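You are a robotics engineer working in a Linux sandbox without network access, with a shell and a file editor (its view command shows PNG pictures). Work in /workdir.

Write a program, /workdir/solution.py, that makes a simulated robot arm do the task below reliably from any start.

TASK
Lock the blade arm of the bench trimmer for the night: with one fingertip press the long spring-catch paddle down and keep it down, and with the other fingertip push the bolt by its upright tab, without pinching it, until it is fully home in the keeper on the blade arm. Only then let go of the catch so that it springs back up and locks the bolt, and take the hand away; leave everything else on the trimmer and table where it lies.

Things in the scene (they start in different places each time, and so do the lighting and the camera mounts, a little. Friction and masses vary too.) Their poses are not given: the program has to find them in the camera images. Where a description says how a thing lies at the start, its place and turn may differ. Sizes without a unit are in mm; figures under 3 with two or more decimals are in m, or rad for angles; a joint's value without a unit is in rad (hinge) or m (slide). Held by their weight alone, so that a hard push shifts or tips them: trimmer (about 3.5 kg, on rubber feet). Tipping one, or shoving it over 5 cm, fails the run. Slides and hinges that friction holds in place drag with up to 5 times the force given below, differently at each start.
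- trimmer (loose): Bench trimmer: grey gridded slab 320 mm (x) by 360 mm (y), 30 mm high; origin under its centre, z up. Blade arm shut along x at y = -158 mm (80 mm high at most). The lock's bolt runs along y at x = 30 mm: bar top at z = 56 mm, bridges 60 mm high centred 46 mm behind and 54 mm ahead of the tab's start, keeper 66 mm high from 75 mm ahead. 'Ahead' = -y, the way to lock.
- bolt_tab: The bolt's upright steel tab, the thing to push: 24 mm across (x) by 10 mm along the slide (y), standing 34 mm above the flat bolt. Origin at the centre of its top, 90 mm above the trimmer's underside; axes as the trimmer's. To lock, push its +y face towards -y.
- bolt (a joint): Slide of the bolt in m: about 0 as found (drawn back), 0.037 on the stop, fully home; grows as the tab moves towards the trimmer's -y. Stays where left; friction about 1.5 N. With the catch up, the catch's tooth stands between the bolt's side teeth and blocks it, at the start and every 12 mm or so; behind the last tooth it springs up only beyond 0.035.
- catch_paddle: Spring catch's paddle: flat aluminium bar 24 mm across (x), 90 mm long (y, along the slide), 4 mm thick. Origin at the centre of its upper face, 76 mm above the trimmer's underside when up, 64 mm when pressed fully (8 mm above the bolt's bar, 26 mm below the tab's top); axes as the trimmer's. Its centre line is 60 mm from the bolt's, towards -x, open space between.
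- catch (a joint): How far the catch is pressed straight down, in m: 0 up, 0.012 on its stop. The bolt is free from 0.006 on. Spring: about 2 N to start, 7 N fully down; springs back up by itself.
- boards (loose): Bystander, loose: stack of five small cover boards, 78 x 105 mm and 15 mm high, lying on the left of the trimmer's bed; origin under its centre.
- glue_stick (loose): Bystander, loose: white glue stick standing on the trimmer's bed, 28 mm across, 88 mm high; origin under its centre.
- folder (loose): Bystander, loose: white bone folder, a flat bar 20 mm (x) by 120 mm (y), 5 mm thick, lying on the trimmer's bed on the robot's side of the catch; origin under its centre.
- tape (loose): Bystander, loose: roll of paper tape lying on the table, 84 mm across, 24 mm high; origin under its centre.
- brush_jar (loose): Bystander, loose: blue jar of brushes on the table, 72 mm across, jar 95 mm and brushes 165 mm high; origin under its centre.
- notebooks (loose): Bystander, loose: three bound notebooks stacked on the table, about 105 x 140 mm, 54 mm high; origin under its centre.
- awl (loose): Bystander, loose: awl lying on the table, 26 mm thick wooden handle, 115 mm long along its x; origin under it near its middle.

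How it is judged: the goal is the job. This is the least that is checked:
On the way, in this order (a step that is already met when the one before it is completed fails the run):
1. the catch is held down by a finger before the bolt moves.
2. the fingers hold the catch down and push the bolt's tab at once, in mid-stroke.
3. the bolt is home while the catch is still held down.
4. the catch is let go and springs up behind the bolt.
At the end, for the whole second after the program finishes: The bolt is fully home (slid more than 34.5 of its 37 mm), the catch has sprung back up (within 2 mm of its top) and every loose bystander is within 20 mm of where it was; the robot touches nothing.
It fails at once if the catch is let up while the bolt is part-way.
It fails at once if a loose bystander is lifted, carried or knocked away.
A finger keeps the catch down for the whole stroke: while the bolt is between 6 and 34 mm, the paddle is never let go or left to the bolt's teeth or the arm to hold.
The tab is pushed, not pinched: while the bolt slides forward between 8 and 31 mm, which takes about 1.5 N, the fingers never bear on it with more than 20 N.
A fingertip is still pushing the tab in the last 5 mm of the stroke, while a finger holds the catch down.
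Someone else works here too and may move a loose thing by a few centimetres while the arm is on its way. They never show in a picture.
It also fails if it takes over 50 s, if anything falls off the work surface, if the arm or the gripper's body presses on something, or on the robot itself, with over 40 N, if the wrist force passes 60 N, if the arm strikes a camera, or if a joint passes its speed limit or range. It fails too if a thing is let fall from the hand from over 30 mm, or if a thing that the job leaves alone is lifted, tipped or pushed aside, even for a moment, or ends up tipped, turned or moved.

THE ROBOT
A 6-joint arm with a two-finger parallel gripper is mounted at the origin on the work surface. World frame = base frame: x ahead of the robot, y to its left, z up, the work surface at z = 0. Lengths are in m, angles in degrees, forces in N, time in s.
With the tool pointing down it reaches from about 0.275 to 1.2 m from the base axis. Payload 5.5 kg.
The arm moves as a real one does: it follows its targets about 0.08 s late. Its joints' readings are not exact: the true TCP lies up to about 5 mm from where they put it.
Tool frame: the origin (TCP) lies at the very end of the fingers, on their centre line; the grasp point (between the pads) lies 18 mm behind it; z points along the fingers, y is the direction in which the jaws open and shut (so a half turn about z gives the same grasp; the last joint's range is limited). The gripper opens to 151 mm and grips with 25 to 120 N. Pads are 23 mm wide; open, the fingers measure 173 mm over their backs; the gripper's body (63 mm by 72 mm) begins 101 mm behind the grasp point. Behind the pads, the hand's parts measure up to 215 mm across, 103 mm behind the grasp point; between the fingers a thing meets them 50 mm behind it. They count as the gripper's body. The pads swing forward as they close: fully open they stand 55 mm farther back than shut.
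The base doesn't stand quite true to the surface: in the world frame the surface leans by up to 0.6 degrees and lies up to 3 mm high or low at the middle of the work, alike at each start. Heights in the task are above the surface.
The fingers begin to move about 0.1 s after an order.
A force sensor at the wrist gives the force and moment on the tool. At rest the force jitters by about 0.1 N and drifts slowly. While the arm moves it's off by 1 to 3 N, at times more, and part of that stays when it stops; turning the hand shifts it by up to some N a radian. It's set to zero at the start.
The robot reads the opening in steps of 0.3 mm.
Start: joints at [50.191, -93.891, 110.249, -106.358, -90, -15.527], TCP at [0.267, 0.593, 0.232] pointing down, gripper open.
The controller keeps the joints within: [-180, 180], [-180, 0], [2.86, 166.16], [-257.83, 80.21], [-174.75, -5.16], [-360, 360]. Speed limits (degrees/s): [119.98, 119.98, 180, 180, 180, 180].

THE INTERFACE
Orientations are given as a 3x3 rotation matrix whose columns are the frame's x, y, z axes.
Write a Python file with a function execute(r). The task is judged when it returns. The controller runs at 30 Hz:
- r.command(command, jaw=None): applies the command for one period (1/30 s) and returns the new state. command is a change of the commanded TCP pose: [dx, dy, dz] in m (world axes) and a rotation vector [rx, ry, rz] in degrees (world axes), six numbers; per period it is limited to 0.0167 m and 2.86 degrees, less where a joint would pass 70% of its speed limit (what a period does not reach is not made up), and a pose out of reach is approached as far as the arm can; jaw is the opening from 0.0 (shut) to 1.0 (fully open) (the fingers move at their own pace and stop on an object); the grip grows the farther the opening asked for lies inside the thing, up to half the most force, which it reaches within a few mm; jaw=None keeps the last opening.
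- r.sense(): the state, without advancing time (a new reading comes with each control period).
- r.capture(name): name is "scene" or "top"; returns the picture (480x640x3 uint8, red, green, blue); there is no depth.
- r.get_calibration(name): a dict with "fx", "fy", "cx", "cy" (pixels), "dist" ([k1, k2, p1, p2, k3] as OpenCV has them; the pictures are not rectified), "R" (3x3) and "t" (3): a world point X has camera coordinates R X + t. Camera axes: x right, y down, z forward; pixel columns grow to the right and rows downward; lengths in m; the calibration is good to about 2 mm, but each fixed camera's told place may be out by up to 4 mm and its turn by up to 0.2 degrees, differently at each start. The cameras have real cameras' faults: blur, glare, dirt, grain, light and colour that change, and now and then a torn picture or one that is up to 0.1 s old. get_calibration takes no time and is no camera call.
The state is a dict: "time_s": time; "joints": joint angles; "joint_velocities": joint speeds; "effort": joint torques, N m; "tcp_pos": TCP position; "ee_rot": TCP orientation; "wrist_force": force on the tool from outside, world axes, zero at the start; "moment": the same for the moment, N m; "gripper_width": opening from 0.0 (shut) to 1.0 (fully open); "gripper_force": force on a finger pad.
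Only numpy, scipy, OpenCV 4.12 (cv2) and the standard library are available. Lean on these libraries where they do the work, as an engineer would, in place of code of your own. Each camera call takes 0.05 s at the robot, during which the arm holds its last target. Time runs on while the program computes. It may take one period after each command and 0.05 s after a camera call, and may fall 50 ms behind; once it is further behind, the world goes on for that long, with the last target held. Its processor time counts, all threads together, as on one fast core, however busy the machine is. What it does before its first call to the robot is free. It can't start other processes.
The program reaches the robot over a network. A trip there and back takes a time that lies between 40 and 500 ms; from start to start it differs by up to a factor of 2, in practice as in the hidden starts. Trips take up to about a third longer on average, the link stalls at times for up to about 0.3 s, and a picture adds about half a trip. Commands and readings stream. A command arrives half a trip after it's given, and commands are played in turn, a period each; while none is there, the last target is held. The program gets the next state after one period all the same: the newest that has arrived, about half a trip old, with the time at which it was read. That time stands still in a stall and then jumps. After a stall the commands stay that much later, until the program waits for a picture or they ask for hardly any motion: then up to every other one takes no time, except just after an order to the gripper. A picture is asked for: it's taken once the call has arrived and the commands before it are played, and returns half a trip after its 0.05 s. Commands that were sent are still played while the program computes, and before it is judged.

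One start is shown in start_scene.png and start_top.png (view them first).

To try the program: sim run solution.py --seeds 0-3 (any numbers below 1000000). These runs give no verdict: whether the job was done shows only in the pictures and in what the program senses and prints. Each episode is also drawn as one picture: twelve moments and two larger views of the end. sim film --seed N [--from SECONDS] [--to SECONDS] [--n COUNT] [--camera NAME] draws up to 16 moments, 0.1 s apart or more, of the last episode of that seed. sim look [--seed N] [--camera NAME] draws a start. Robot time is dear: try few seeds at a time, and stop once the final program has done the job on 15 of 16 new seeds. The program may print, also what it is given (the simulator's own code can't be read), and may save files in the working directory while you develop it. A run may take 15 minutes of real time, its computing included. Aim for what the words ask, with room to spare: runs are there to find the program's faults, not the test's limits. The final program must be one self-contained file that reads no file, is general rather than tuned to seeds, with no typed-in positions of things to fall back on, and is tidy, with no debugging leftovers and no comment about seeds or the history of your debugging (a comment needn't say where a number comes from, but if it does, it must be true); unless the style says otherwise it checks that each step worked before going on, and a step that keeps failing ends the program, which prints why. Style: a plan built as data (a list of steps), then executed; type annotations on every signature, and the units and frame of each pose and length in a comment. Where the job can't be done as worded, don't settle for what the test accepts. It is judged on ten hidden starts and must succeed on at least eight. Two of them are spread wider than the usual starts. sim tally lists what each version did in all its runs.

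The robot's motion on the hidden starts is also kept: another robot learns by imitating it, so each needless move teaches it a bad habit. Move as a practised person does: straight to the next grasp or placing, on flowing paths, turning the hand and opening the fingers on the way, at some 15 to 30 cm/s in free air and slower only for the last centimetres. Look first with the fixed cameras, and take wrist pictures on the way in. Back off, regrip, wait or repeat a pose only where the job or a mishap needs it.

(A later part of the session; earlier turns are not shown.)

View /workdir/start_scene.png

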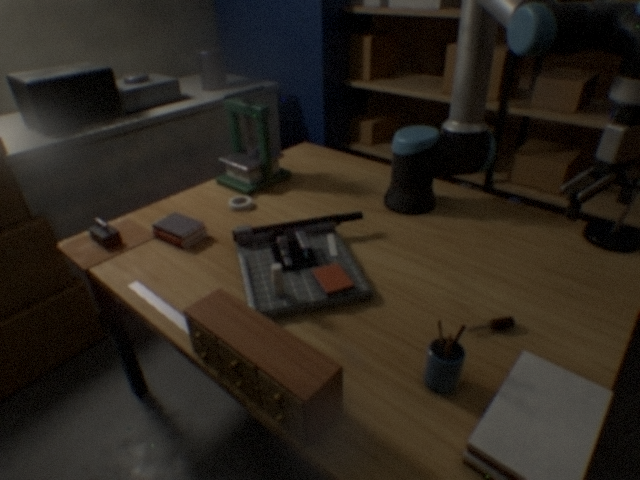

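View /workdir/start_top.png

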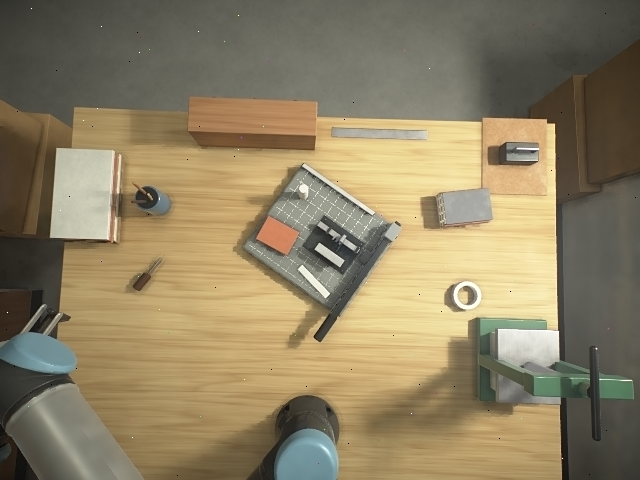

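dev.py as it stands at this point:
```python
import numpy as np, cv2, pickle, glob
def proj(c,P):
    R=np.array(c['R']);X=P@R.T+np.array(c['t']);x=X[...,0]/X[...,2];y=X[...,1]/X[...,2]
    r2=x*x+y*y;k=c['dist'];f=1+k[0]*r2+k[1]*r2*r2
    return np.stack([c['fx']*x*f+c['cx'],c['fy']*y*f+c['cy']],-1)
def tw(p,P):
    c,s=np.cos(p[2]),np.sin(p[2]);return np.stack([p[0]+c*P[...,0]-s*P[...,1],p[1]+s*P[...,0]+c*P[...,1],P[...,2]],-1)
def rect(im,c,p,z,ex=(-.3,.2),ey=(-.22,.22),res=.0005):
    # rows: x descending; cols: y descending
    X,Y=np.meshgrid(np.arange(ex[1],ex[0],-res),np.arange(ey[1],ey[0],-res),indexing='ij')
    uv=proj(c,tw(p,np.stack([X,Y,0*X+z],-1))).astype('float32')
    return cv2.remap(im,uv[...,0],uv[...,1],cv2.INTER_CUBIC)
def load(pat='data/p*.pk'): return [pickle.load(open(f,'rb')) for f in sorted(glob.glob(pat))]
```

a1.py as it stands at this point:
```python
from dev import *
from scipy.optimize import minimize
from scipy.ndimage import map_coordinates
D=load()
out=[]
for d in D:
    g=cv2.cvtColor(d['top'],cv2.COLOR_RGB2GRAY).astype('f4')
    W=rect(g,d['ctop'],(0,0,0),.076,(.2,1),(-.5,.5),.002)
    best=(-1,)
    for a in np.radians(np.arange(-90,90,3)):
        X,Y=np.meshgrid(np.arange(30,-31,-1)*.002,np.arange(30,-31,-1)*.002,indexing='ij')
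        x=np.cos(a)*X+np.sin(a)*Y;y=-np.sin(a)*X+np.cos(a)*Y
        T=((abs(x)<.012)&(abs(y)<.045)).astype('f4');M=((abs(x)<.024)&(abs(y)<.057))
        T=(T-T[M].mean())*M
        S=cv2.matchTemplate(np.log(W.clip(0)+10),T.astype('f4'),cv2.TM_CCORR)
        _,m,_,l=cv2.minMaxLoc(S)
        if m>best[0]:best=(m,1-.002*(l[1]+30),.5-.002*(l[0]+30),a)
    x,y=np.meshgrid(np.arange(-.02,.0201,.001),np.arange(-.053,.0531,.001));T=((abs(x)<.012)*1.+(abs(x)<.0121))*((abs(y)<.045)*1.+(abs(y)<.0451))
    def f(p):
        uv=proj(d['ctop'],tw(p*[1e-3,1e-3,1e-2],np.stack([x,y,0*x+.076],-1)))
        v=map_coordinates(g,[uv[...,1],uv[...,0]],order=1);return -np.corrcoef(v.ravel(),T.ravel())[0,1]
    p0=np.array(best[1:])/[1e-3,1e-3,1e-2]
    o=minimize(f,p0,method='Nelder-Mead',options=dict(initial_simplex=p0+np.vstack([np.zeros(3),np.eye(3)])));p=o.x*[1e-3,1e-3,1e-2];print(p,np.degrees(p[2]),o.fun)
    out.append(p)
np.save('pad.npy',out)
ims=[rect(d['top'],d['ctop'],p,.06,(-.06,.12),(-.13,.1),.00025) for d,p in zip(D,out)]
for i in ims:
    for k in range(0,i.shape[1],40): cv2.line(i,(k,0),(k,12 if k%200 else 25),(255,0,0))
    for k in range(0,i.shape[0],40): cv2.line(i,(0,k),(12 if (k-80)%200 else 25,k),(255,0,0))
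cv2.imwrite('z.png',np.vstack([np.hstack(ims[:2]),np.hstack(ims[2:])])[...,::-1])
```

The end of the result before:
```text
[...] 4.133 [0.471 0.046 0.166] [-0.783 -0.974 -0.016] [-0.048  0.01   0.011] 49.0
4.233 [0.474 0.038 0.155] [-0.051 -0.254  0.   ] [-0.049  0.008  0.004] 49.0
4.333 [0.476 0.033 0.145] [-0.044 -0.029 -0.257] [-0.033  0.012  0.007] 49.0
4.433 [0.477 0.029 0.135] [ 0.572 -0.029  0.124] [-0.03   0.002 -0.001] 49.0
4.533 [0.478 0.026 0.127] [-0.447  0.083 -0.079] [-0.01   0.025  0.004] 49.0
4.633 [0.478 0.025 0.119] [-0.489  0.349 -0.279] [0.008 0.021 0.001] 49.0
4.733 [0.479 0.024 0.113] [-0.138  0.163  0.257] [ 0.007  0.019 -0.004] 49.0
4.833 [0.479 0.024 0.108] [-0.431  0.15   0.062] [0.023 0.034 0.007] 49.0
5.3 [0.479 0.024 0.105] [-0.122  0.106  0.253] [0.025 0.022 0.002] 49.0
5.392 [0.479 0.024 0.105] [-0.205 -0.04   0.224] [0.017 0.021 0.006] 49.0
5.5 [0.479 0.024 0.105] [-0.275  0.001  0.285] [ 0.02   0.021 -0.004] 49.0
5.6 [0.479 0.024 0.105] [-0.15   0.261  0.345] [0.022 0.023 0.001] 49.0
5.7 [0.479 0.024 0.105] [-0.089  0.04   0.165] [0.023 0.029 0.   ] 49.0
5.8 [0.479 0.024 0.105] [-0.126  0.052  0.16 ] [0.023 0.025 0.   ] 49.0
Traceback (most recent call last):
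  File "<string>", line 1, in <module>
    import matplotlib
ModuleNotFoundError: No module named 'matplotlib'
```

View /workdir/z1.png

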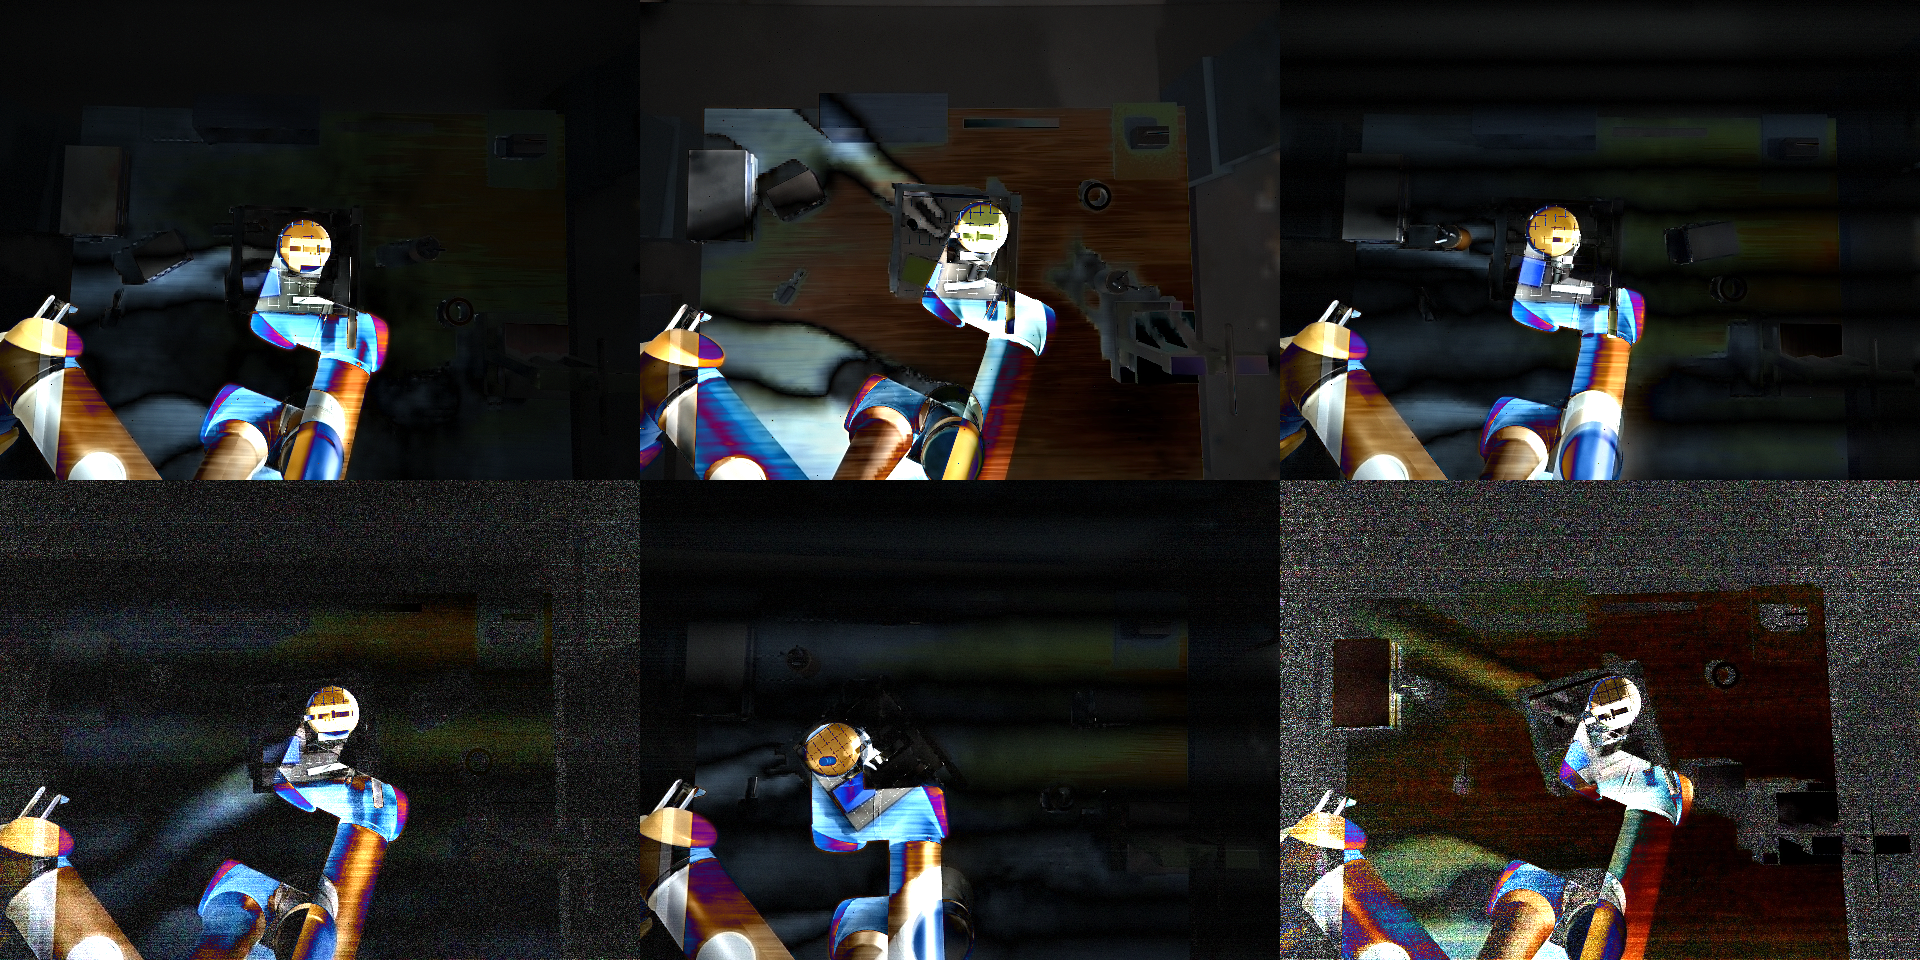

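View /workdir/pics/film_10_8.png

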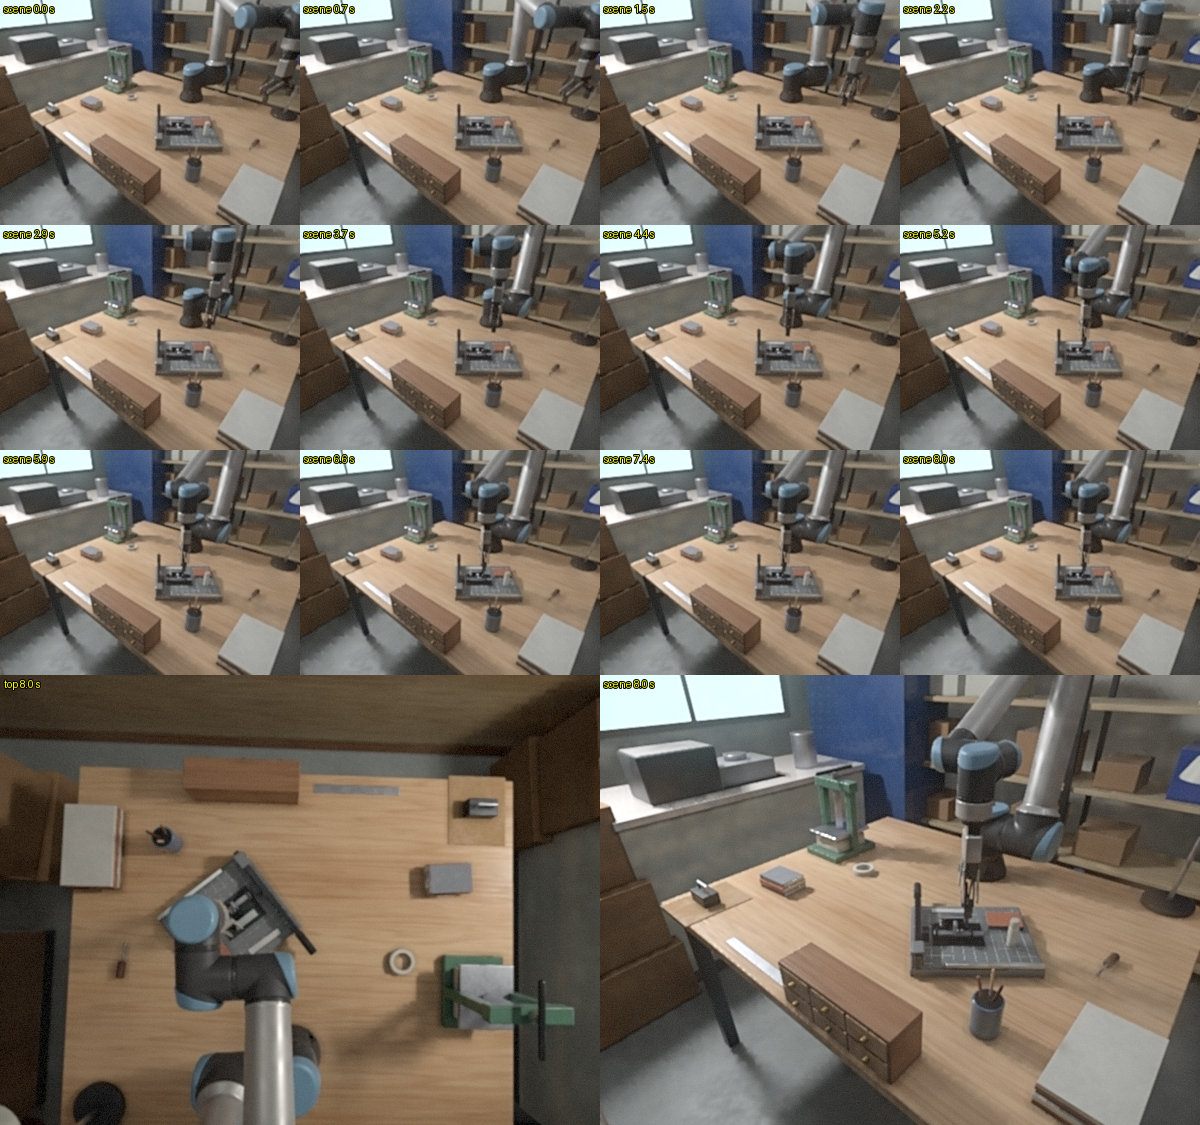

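```bash
cd /workdir; cat > a5.py <<'E'
from dev import *
from scipy.optimize import minimize
from scipy.ndimage import map_coordinates
D=load()+load('data/q*');P=np.load('pad.npy')
P0=[tw(p,np.array([.03,.043,0.]))[:2].tolist()+[p[2]] for p in P]+[d['pose'] for d in D[4:]]
x,y=np.meshgrid(np.arange(-.05,.045,.001)+.0005,np.arange(-.097,.03,.001)+.0005)
m=((x<-.01)&(y<.01))|((x>.016)&(y>.006))|((x>.016)&(y<-.06)&(y>-.09));x=x[m];y=y[m]
Z=np.where(x<0,.076,.056);T=np.where(x<0,(abs(x+.03)<.012)&(abs(y+.043)<.045),.8*(abs(x-.03)<.008))
out=[]
for d,p0 in zip(D,P0):
    g=cv2.cvtColor(d['top'],cv2.COLOR_RGB2GRAY).astype('f4');S=np.array([1e-3,1e-3,1e-2])
    def f(p):
        uv=proj(d['ctop'],tw(p*S,np.stack([x,y,Z],-1)))
        return -np.corrcoef(map_coordinates(g,[uv[:,1],uv[:,0]],order=1),T)[0,1]
    p0=np.array(p0)/S
    o=minimize(f,p0,method='Nelder-Mead',options=dict(initial_simplex=p0+np.vstack([np.zeros(3),np.eye(3)])));out.append(o.x*S);print(o.x*S,o.fun)
np.save('ref.npy',out)
ex=(-.28,.2);ey=(-.2,.2);ims=[]
for z in (.03,.045,.07,.09):
    i=np.mean([rect(d['top'],d['ctop'],p,z,ex,ey,.0005) for d,p in zip(D,out)],0).astype('u1')
    for v in np.arange(-30,31,2)*.01:
        k=int(round((ey[1]-v)/.0005)); cv2.line(i,(k,0),(k,10),(255,0,0)); cv2.putText(i,'%d'%round(v*1000),(k-12,22),0,.35,(255,0,0))
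        k=int(round((ex[1]-v)/.0005)); cv2.line(i,(0,k),(10,k),(255,0,0)); cv2.putText(i,'%d'%round(v*1000),(12,k+4),0,.35,(255,0,0))
    ims.append(i)
cv2.imwrite('z.png',np.vstack([np.hstack(ims[:2]),np.hstack(ims[2:])])[...,::-1])
E
python3 a5.py
```

View /workdir/z.png

```text
[ 0.62874807 -0.00235146 -0.05493384] -0.9367266554070374
[0.45916717 0.07807474 0.37909193] -0.9484175469464029
[0.61361313 0.02125454 0.48457809] -0.9448460988499287
[ 0.63224622 -0.08354729 -0.87093077] -0.9485304574375034
[ 0.47824771  0.0414729  -0.01539272] -0.9449636707832912
[ 0.51146975 -0.03361859 -0.06404796] -0.954444323654159
[ 0.51347757  0.09108527 -0.03621416] -0.9390106486283138
[ 0.52269334 -0.0298747   0.1120382 ] -0.9507850593112297
[0.4354327  0.2146104  0.68650239] -0.9570279304198762
[ 0.52102295 -0.02843847  0.26916473] -0.9372476691611867
```

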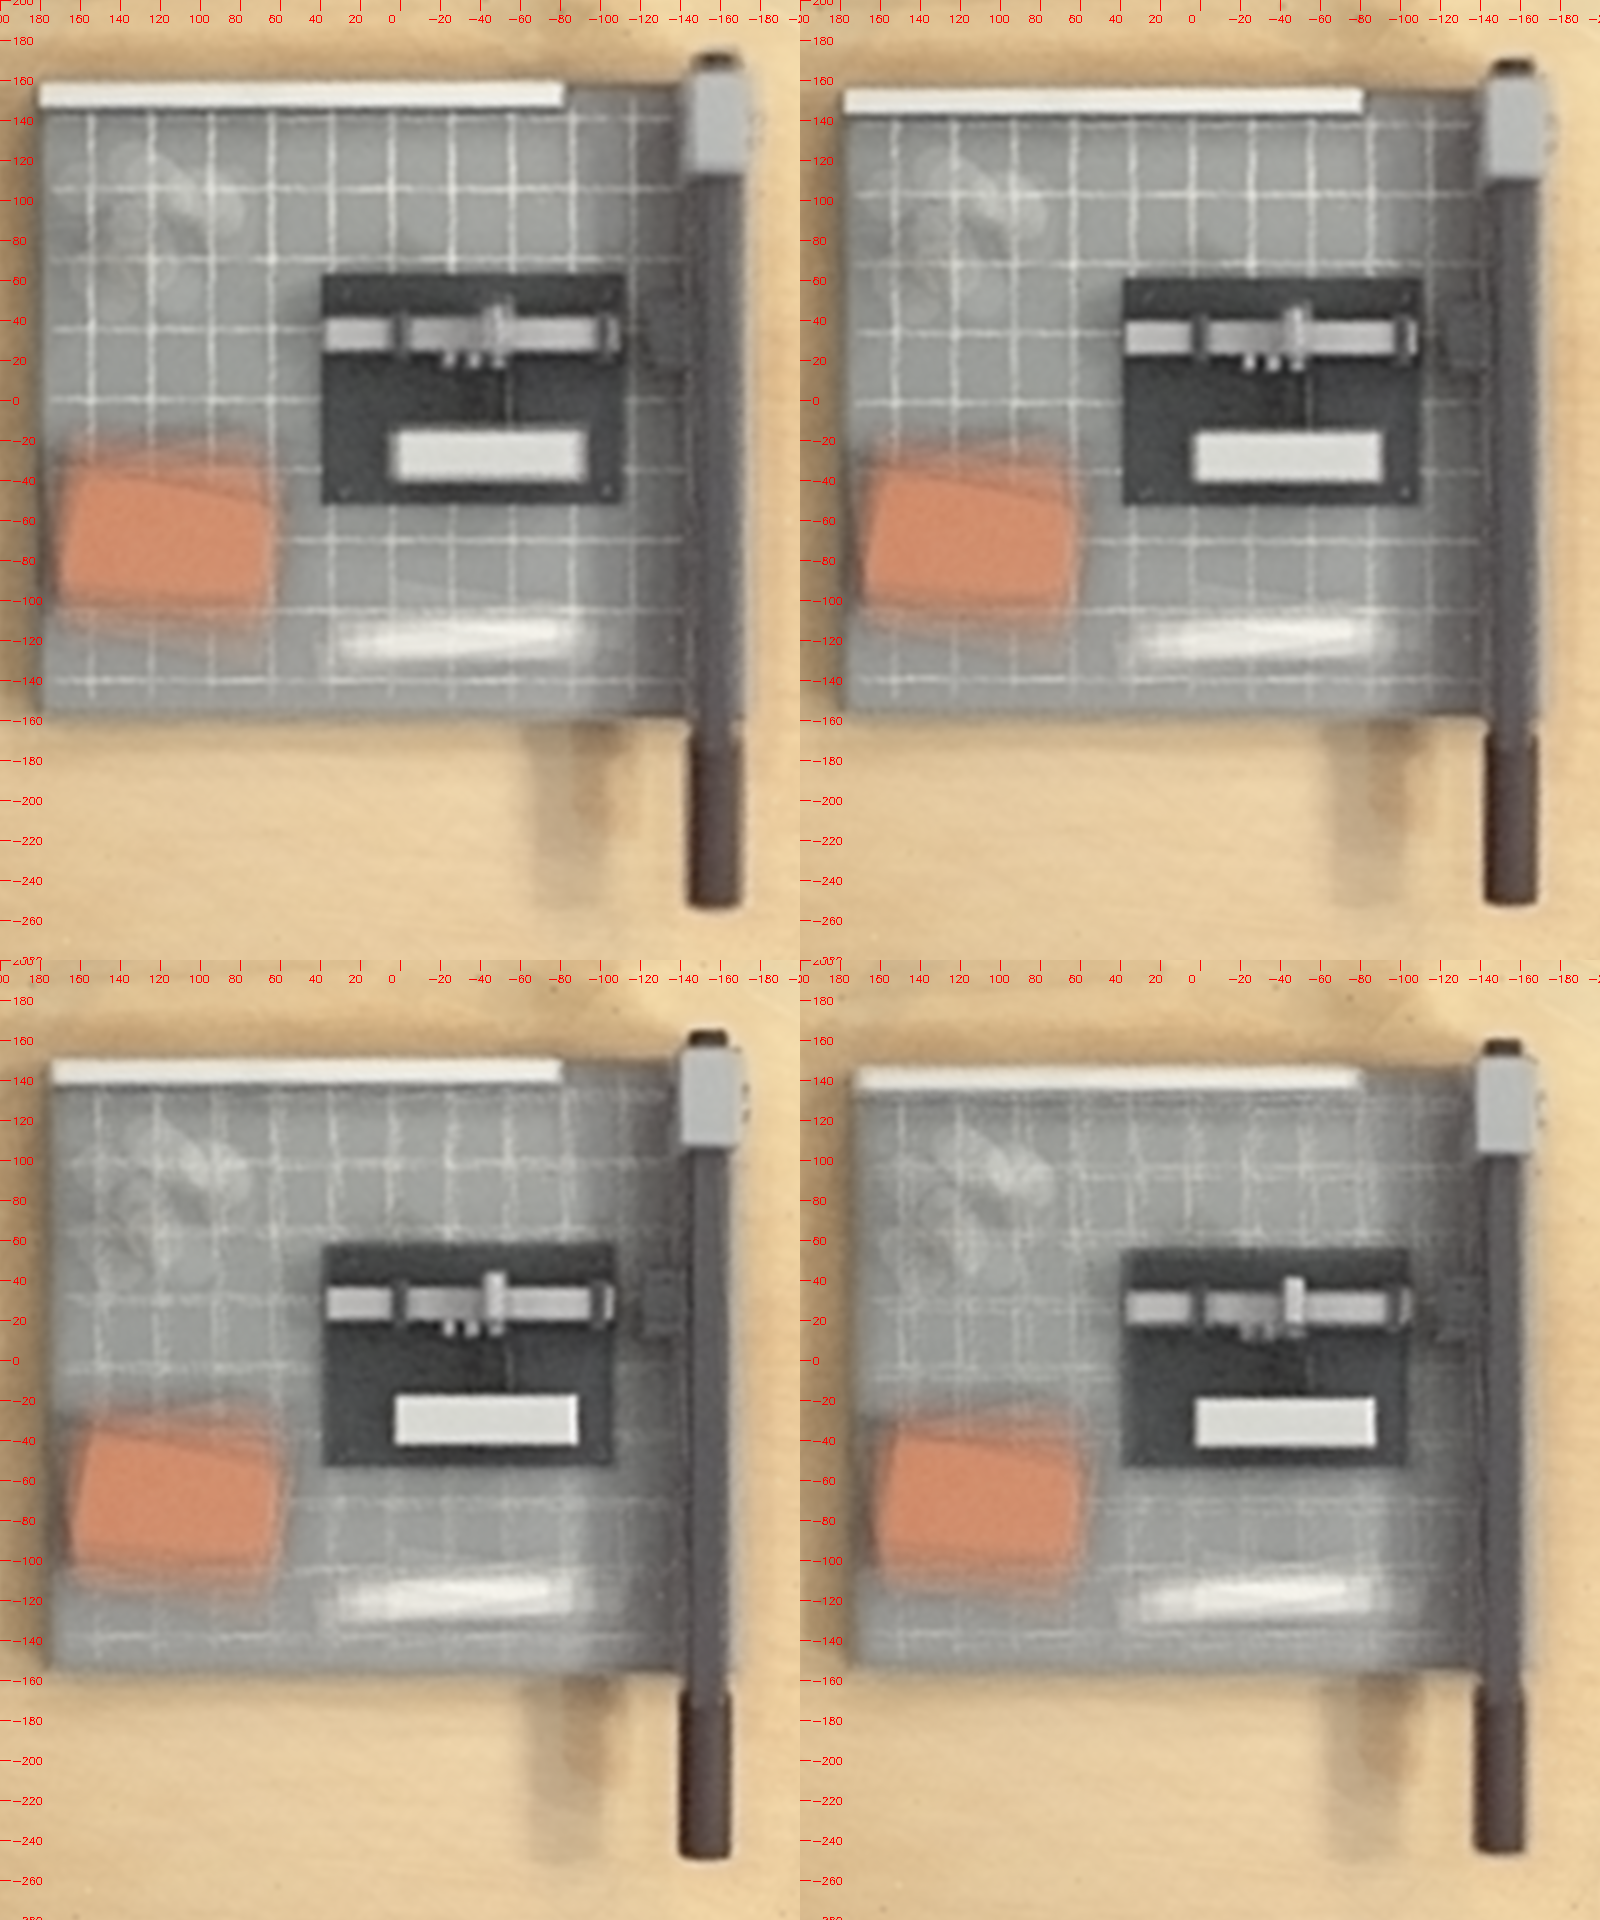

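```bash
cd /workdir; cat > solution.py <<'E'
"""Lock the bench trimmer: one fingertip holds the catch down while the other pushes the bolt home.

The top camera finds the trimmer. The hand comes down with its fingers 60 mm apart, one over the
paddle and one behind the tab, feels for the paddle, presses it and slides along it until the bolt
meets its stop. The wrist's force and moment tell the two fingertips' loads apart.

Frames: "world" is the robot's base frame. "trimmer" has its origin under the slab's centre, z up
and -y the way to lock. Lengths are in m, angles in rad, forces in N and times in s unless stated.
"""
from __future__ import annotations

from dataclasses import dataclass, field
from typing import Any, Callable

import cv2
import numpy as np
from scipy.interpolate import BPoly
from scipy.spatial.transform import Rotation

PERIOD = 1 / 30  # s, one controller period
UP = np.array([0.0, 0.0, 1.0])  # unit vector, world and trimmer frames

# The lock (m, trimmer frame).
HALF_SPAN = 0.030  # from the lock's centre line (x = 0) to the paddle's and to the bolt's
PADDLE_TOP = 0.076  # z of the paddle's upper face when up
TAB_FACE = -0.042  # y of the tab's +y face with the bolt drawn back
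STROKE = 0.037  # the bolt's travel
SPRING_PRELOAD = 2.0  # N at which the paddle starts to move
SPRING_RATE = 5.0 / 0.012  # N/m

# The hand (m).
FULL_OPENING = 0.151
FINGER_THICKNESS = 0.011  # along the jaws' travel
PAD_WIDTH = 0.023
JAW = (2 * HALF_SPAN - FINGER_THICKNESS) / FULL_OPENING  # share of the full opening
TIP_SETBACK = 0.004  # how far the fingertips stand behind the TCP at that opening

# Where the TCP goes (m, trimmer frame).
TAB_GAP = 0.014  # between finger and tab on the way down: room for camera and arm errors
START_Y = TAB_FACE + TAB_GAP + PAD_WIDTH / 2
TOUCH_Z = PADDLE_TOP - TIP_SETBACK  # where the paddle should be met
HOVER_Z = 0.103  # fingertips clear of the tab
CRUISE_Z = 0.240  # fingertips clear of everything on the way
LEAVE_Z = 0.170
HEIGHT_DOUBT = 0.009  # how far from TOUCH_Z the paddle may be met
PRESS_DEPTH = 0.0095  # between freeing the bolt (6 mm) and the catch's stop (12 mm)

# Speeds (m/s) and acceleration (m/s^2).
FREE_SPEED = 0.28
NEAR_SPEED = 0.08
PRESS_SPEED = 0.025
PUSH_SPEED = 0.035
SEAT_SPEED = 0.006
ACCELERATION = 0.6

STOP_FORCE = 5.0  # N on the tab, over the bolt's drag, that mark its stop
FORCE_LIMIT = 30.0  # N at the wrist at which any move is given up
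MOVED = 0.004  # m by which a second look must differ to count as a moved trimmer
ATTEMPTS = 3


class StepFailed(Exception):
    """A step did not have its intended effect."""


# ---------------------------------------------------------------------------------------- vision

@dataclass(frozen=True)
class Pose:
    """The trimmer's pose in the world frame: x and y in m, yaw in rad."""
    x: float
    y: float
    yaw: float

    @property
    def axes(self) -> np.ndarray:
        """The trimmer's axes in the world frame, as columns."""
        return Rotation.from_euler("z", self.yaw).as_matrix()

    def to_world(self, x: float, y: float, z: float) -> np.ndarray:
        """A point of the trimmer frame (m) in the world frame (m)."""
        return self.axes @ [x, y, z] + [self.x, self.y, 0.0]


BRIGHT, WARM = 0, 1  # picture channels: log brightness, and red over blue (wood against grey)

# Straight edges seen from above (mm, trimmer frame): from (x, y), to (x, y), height, channel, and
# the direction (x, y) in which that channel rises across the edge.
EDGES = [
    ((-42, -86), (-42, 0), 76, BRIGHT, (1, 0)),  # paddle
    ((-18, -86), (-18, 0), 76, BRIGHT, (-1, 0)),
    ((-40, -88), (-20, -88), 76, BRIGHT, (0, 1)),
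    ((-40, 2), (-20, 2), 76, BRIGHT, (0, -1)),
    ((22, -92), (22, -56), 56, BRIGHT, (1, 0)),  # bolt's bar
    ((38, -92), (38, -56), 56, BRIGHT, (-1, 0)),
    ((22, 6), (22, 34), 56, BRIGHT, (1, 0)),
    ((38, -38), (38, 34), 56, BRIGHT, (-1, 0)),
    ((-52, -105), (-52, 36), 33, BRIGHT, (-1, 0)),  # lock plate
    ((62, -105), (62, 36), 33, BRIGHT, (1, 0)),
    ((-48, 39), (16, 39), 33, BRIGHT, (0, 1)),
    ((144, -78), (144, 174), 40, BRIGHT, (1, 0)),  # fence
    ((157, -78), (157, 174), 40, WARM, (1, 0)),
    ((147, -81), (154, -81), 40, BRIGHT, (0, 1)),
    ((-155, 179), (140, 179), 22, WARM, (0, 1)),  # slab
    ((-159, -130), (-159, 174), 22, WARM, (-1, 0)),
    ((159, -132), (159, -88), 22, WARM, (1, 0)),
    ((-245, -139), (-170, -139), 70, BRIGHT, (0, 1)),  # blade arm and its handle
    ((-245, -165), (-170, -165), 70, BRIGHT, (0, -1)),
    ((-160, -164), (100, -164), 70, BRIGHT, (0, -1)),
    ((-249, -161), (-249, -143), 70, BRIGHT, (-1, 0)),
    ((106, -161), (106, -143), 80, BRIGHT, (1, 0)),  # hinge block
    ((110, -140), (152, -140), 80, BRIGHT, (0, -1)),
]

# The lock as shaded rectangles, painted in turn (mm, trimmer frame): x range, y range, brightness.
LOCK_PATCHES = [((-52, 62), (-111, 39), 0.0), ((-42, -18), (-88, 2), 1.0), ((22, 38), (-96, 37), 0.8)]
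LOCK_CENTRE_Y = -0.036  # m, trimmer frame
BED_SHADE = 0.5
SUPPORT_CLEAR = 0.35  # least edge support with the trimmer in full view
SUPPORT_HIDDEN = 0.15  # the same with the arm above it


def edge_samples(spacing: float) -> tuple[np.ndarray, np.ndarray, np.ndarray]:
    """Points about `spacing` m apart along EDGES (m, trimmer frame), their normals and channels."""
    points, normals, channels = [], [], []
    for start, end, height, channel, normal in EDGES:
        count = max(2, round(np.linalg.norm(np.subtract(end, start)) / 1000 / spacing))
        points.append(np.linspace((*start, height), (*end, height), count) / 1000)
        normals += [(*normal, 0)] * count
        channels += [channel] * count
    return np.vstack(points), np.array(normals, float), np.array(channels)


class View:
    """One undistorted picture from a calibrated camera."""

    def __init__(self, picture: np.ndarray, calibration: dict[str, Any]) -> None:
        c = calibration
        matrix = np.array([[c["fx"], 0, c["cx"]], [0, c["fy"], c["cy"]], [0, 0, 1]])
        self.projection = matrix @ np.column_stack([c["R"], c["t"]])  # world (m) to pixels
        rgb = cv2.undistort(picture, matrix, np.array(c["dist"], float)).astype(np.float32)
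        rgb = cv2.GaussianBlur(rgb, (0, 0), 0.7) + 20
        self.grey = rgb.mean(axis=2)
        self.channels = (np.log(self.grey), np.log(rgb[..., 0] / rgb[..., 2]))

    def sample(self, image: np.ndarray, poses: np.ndarray, points: np.ndarray) -> np.ndarray:
        """`image` at `points` (m, trimmer frame), a row for each pose (x, y, yaw; world frame)."""
        frames = np.tile(np.eye(4), (len(poses), 1, 1))
        frames[:, :3, :3] = Rotation.from_rotvec(np.outer(poses[:, 2], UP)).as_matrix()
        frames[:, :2, 3] = poses[:, :2]
        cameras = (self.projection @ frames).astype(np.float32)
        homogeneous = np.vstack([points.T, np.ones(len(points))]).astype(np.float32)
        u, v, w = (cameras[:, row] @ homogeneous for row in range(3))
        return cv2.remap(image, u / w, v / w, cv2.INTER_LINEAR, borderMode=cv2.BORDER_REPLICATE)

    def support(self, poses: np.ndarray, reach: float, spacing: float) -> np.ndarray:
        """How well EDGES show at each pose (0 to 1), comparing `reach` m to either side of them."""
        points, normals, channels = edge_samples(spacing)
        total = np.zeros(len(poses))
        for channel, image in enumerate(self.channels):
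            on, across = points[channels == channel], reach * normals[channels == channel]
            rise = self.sample(image, poses, on + across) - self.sample(image, poses, on - across)
            total += (rise / (np.abs(rise) + 0.2)).sum(axis=1)
        return total / len(points)

    def fit(self, guess: Pose, shift: float, turn: float) -> tuple[Pose, float]:
        """The best pose within `shift` m and `turn` rad of `guess`, and its edge support."""
        best = np.array([guess.x, guess.y, guess.yaw])
        for step, reach, spacing in ((0.006, 0.005, 0.014), (0.002, 0.003, 0.007), (0.0005, 0.002, 0.005)):
            turn_step = step / 0.2  # rad that move the slab's rim by one step
            shifts, turns = (np.arange(-round(span / s), round(span / s) + 1) * s
                             for span, s in ((shift, step), (turn, turn_step)))
            poses = best + np.stack(np.meshgrid(shifts, shifts, turns), axis=-1).reshape(-1, 3)
            support = self.support(poses, reach, spacing)
            best, shift, turn = poses[support.argmax()], step, turn_step
        return Pose(*best), float(support.max())

    def search(self) -> tuple[Pose, float]:
        """Find the trimmer anywhere in the arm's reach by its lock, and give its edge support."""
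        cell, half = 0.004, 24  # m per cell of the plan view; cells from the template's centre to its rim
        xs, ys = np.arange(0.1, 1.1, cell), np.arange(-0.7, 0.7, cell)  # m, world frame
        ground = np.stack(np.meshgrid(xs, ys, [0.06], indexing="ij"), axis=-1).reshape(len(xs), -1, 3)
        plan = np.vstack([self.sample(self.grey, np.zeros((1, 3)), row) for row in ground])
        along_x, along_y = np.mgrid[-half:half + 1, -half:half + 1] * cell * 1000  # mm, world axes
        found = []
        for yaw in np.radians(np.arange(-180, 180, 6)):
            x = np.cos(yaw) * along_x + np.sin(yaw) * along_y
            y = np.cos(yaw) * along_y - np.sin(yaw) * along_x + LOCK_CENTRE_Y * 1000
            template = np.full(x.shape, BED_SHADE, np.float32)
            for (x0, x1), (y0, y1), shade in LOCK_PATCHES:
                template[(x > x0) & (x < x1) & (y > y0) & (y < y1)] = shade
            _, match, _, (column, row) = cv2.minMaxLoc(cv2.matchTemplate(plan, template, cv2.TM_CCOEFF_NORMED))
            origin = Pose(xs[row + half], ys[column + half], yaw).to_world(0, -LOCK_CENTRE_Y, 0)
            found.append((match, Pose(origin[0], origin[1], yaw)))
        found.sort(key=lambda item: -item[0])
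        return max((self.fit(pose, 0.012, np.radians(6)) for _, pose in found[:4]), key=lambda item: item[1])


# ---------------------------------------------------------------------------------------- motion

class Arm:
    """The robot, with the TCP target it has been given so far (m, world frame)."""

    def __init__(self, robot: Any) -> None:
        self.robot = robot
        self.state = robot.sense()
        self.target = np.array(self.state["tcp_pos"], float)
        jaw_axis = np.asarray(self.state["ee_rot"])[:, 1]
        self.heading = float(np.arctan2(jaw_axis[1], jaw_axis[0]))  # rad, of the jaws' line, world frame

    def look(self) -> View:
        """A picture from the top camera."""
        view = View(self.robot.capture("top"), self.robot.get_calibration("top"))
        self.state = self.robot.sense()
        return view

    def step(self, target: np.ndarray, turn: float = 0.0) -> None:
        """One period towards `target` (m, world frame), turning `turn` rad about the vertical."""
        self.state = self.robot.command([*(target - self.target), 0.0, 0.0, np.degrees(turn)], JAW)
        self.target = target
        self.heading += turn

    def sweep(self, controls: list[np.ndarray], yaw: float, speed: float = FREE_SPEED, initial: float = 0.0) -> None:
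        """Follow the Bezier curve from the target through `controls` (m, world frame) to rest.

        On the way the jaws' line turns the short way onto `yaw` (rad, world frame).
        """
        curve = BPoly(np.array([self.target, *controls])[:, None], [0, 1])(np.linspace(0, 1, 200))
        arc = np.append(0, np.cumsum(np.linalg.norm(np.diff(curve, axis=0), axis=1)))
        turn = (yaw - self.heading + np.pi / 2) % np.pi - np.pi / 2
        length = max(arc[-1], abs(turn) * 0.25)  # m; a large turn slows a short move down
        done, pace = 0.0, initial
        while done < length:
            pace = min(speed, pace + ACCELERATION * PERIOD, np.sqrt(2 * ACCELERATION * (length - done)))
            advance = min(pace * PERIOD, length - done)
            done += advance
            point = [np.interp(done / length * arc[-1], arc, curve[:, axis]) for axis in range(3)]
            self.step(np.array(point), turn * advance / length)


@dataclass
class Job:
    """What the steps hand on to each other."""
    arm: Arm
    pose: Pose = field(init=False)


E
cat > a6.py <<'E'
from dev import load
import solution as S, numpy as np, time
D=load()+load('data/q*');REF=np.load('ref.npy')
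np.set_printoptions(precision=1,suppress=True,linewidth=160)
V=[S.View(d['top'],d['ctop']) for d in D]
e=lambda p,r:(np.array([p.x,p.y,p.yaw])-r)*[1e3,1e3,57.3]
for v,r,d in zip(V,REF,D):
    t=time.process_time();p,s=v.search();print(e(p,r),round(s,2),round(time.process_time()-t,2))
    for sh in d.get('shots',[])[2:4]:
        h=S.View(sh[1],d['ctop']);o=[]
        for k in range(8):
            g=r+np.random.uniform(-1,1,3)*[.05,.05,.2]
            t=time.process_time();q,s=h.fit(S.Pose(*g),.06,.26);o.append(e(q,[p.x,p.y,p.yaw]))
        print('    ',np.median(o,0),np.abs(o).max(0),round(s,2),round(time.process_time()-t,2))
E0=list(S.EDGES)
for ed in E0:
    o=[];ss=[]
    for v,r in zip(V,REF):
        sc=[]
        for k in np.arange(-6,6.1,.5):
            n=np.array(ed[4]);S.EDGES[:]=[(tuple(ed[0]+k*abs(n)),tuple(ed[1]+k*abs(n)),*ed[2:])]
            pts,nn,ch=S.edge_samples(.003);im=v.channels[ed[3]]
            sc.append((v.sample(im,r[None],pts+.002*nn)-v.sample(im,r[None],pts-.002*nn)).mean())
        o.append(np.argmax(sc)*.5-6);ss.append(max(sc))
    print(ed,np.array(o),np.median(o),round(np.median(ss),2))
E
python3 a6.py
```

```text
[ 1.   1.2 -0.1] 0.52 0.25
[ 0.7  1.3 -0. ] 0.51 0.44
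[ 1.2 -0.4 -0.2] 0.43 0.43
[ 0.  -0.4 -0.1] 0.46 0.42
[0.3 2.  0.2] 0.52 0.37
     [ 0.   0.2 -0. ] [0.2 0.3 0.1] 0.38 0.17
     [ 0.3  0.5 -0.3] [0.6 0.8 0.4] 0.26 0.16
[0.8 0.9 0.1] 0.5 0.47
     [ 0.1  0.3 -0.2] [0.3 0.5 0.3] 0.29 0.14
     [0.8 1.1 0. ] [1.  1.4 0.1] 0.22 0.15
[0.3 2.2 0.4] 0.5 0.48
     [-0.1  0.8 -0.7] [0.3 1.  0.8] 0.38 0.15
     [ 0.   1.3 -0.3] [0.3 1.6 0.4] 0.3 0.16
[0.  0.7 0. ] 0.55 0.46
     [ 0.1 -1.  -0. ] [0.4 1.2 0.1] 0.41 0.16
     [ 0.5  0.1 -0.1] [0.7 0.4 0.1] 0.27 0.15
[-0.   1.1  0.1] 0.53 0.48
     [ 0.2 -0.7  0. ] [0.4 0.8 0.1] 0.43 0.16
     [ 0.3 -0.6  0. ] [0.5 0.7 0.1] 0.39 0.16
[0.5 0.7 0.2] 0.49 0.51
     [-0.1 -0.1  0. ] [0.2 0.4 0.1] 0.3 0.15
     [-0.1  0.3 -0.2] [0.3 0.5 0.2] 0.24 0.17
((-42, -86), (-42, 0), 76, 0, (1, 0)) [-1.  -0.5 -1.  -1.5 -1.  -0.5  0.  -1.5 -0.5 -1. ] -1.0 0.64
((-18, -86), (-18, 0), 76, 0, (-1, 0)) [0.5 0.5 1.5 1.  0.5 1.  0.  0.5 1.  1. ] 0.75 0.63
((-40, -88), (-20, -88), 76, 0, (0, 1)) [-1.  -1.   0.  -0.5 -0.5 -0.5 -0.5 -1.  -1.  -1. ] -0.75 0.61
((-40, 2), (-20, 2), 76, 0, (0, -1)) [2.  1.5 0.  0.5 1.5 1.  1.  1.  1.  1. ] 1.0 0.63
((22, -92), (22, -56), 56, 0, (1, 0)) [-0.5  0.  -1.  -1.  -0.5 -0.5  0.  -1.  -0.5 -1. ] -0.5 0.58
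((38, -92), (38, -56), 56, 0, (-1, 0)) [ 1.   0.5  1.   1.   0.5  1.  -0.5  0.5  1.   1.5] 1.0 0.56
((22, 6), (22, 34), 56, 0, (1, 0)) [-1.   0.  -0.5 -1.  -1.  -0.5  0.5 -0.5 -0.5 -1. ] -0.5 0.57
((38, -38), (38, 34), 56, 0, (-1, 0)) [ 1.   0.5  1.   1.   0.   1.  -0.5  0.   1.   1. ] 1.0 0.45
((-52, -105), (-52, 36), 33, 0, (-1, 0)) [ 0.  -0.5  2.5 -1.   0.   0.  -0.5 -0.5 -0.5  0.5] -0.25 0.37
((62, -105), (62, 36), 33, 0, (1, 0)) [1.5 1.5 4.  1.  1.  1.  1.  1.  1.  1. ] 1.0 0.34
((-48, 39), (16, 39), 33, 0, (0, 1)) [0.5 1.  0.5 1.  1.  0.  1.  0.5 0.5 0. ] 0.5 0.3
((144, -78), (144, 174), 40, 0, (1, 0)) [2.  1.5 0.5 0.5 1.  1.  0.5 0.5 1.  1. ] 1.0 0.35
((157, -78), (157, 174), 40, 1, (1, 0)) [ 0.5  1.5  2.   1.5  0.   2.  -0.5  0.   1.5  1.5] 1.5 0.13
((147, -81), (154, -81), 40, 0, (0, 1)) [-1.5 -0.5 -0.5  0.5 -0.5  2.  -0.5 -2.   0.5  1. ] -0.5 0.27
((-155, 179), (140, 179), 22, 1, (0, 1)) [6.  5.  2.5 6.  6.  5.  6.  4.5 3.5 6. ] 5.5 0.09
((-159, -130), (-159, 174), 22, 1, (-1, 0)) [ 0.   2.5  0.  -1.5  0.   1.   0.5  0.   2.  -1. ] 0.0 0.09
((159, -132), (159, -88), 22, 1, (1, 0)) [-3.5 -3.   0.5  2.5 -4.5  0.  -4.  -2.  -2.  -1.5] -2.0 0.1
((-245, -139), (-170, -139), 70, 0, (0, 1)) [-0.5 -1.   0.5 -0.5 -0.5  0.  -2.  -0.5 -2.  -1. ] -0.5 0.76
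((-245, -165), (-170, -165), 70, 0, (0, -1)) [ 0.  -0.5  0.  -0.5  0.5  0.5 -1.   0.  -1.5 -1. ] -0.25 0.46
((-160, -164), (100, -164), 70, 0, (0, -1)) [ 2.5  1.  -2.5 -0.5  4.   0.5  4.   0.   0.5  0.5] 0.5 0.28
((-249, -161), (-249, -143), 70, 0, (-1, 0)) [-1.  -0.5  0.5 -1.5  0.   0.5  0.  -0.5 -0.5  1. ] -0.25 0.55
((106, -161), (106, -143), 80, 0, (1, 0)) [-1.  -1.  -2.   0.5 -0.5 -1.5  0.   0.5 -2.  -1.5] -1.0 0.41
((110, -140), (152, -140), 80, 0, (0, -1)) [0.5 1.5 2.  0.5 1.5 1.  2.5 0.  1.5 2. ] 1.5 0.28
```

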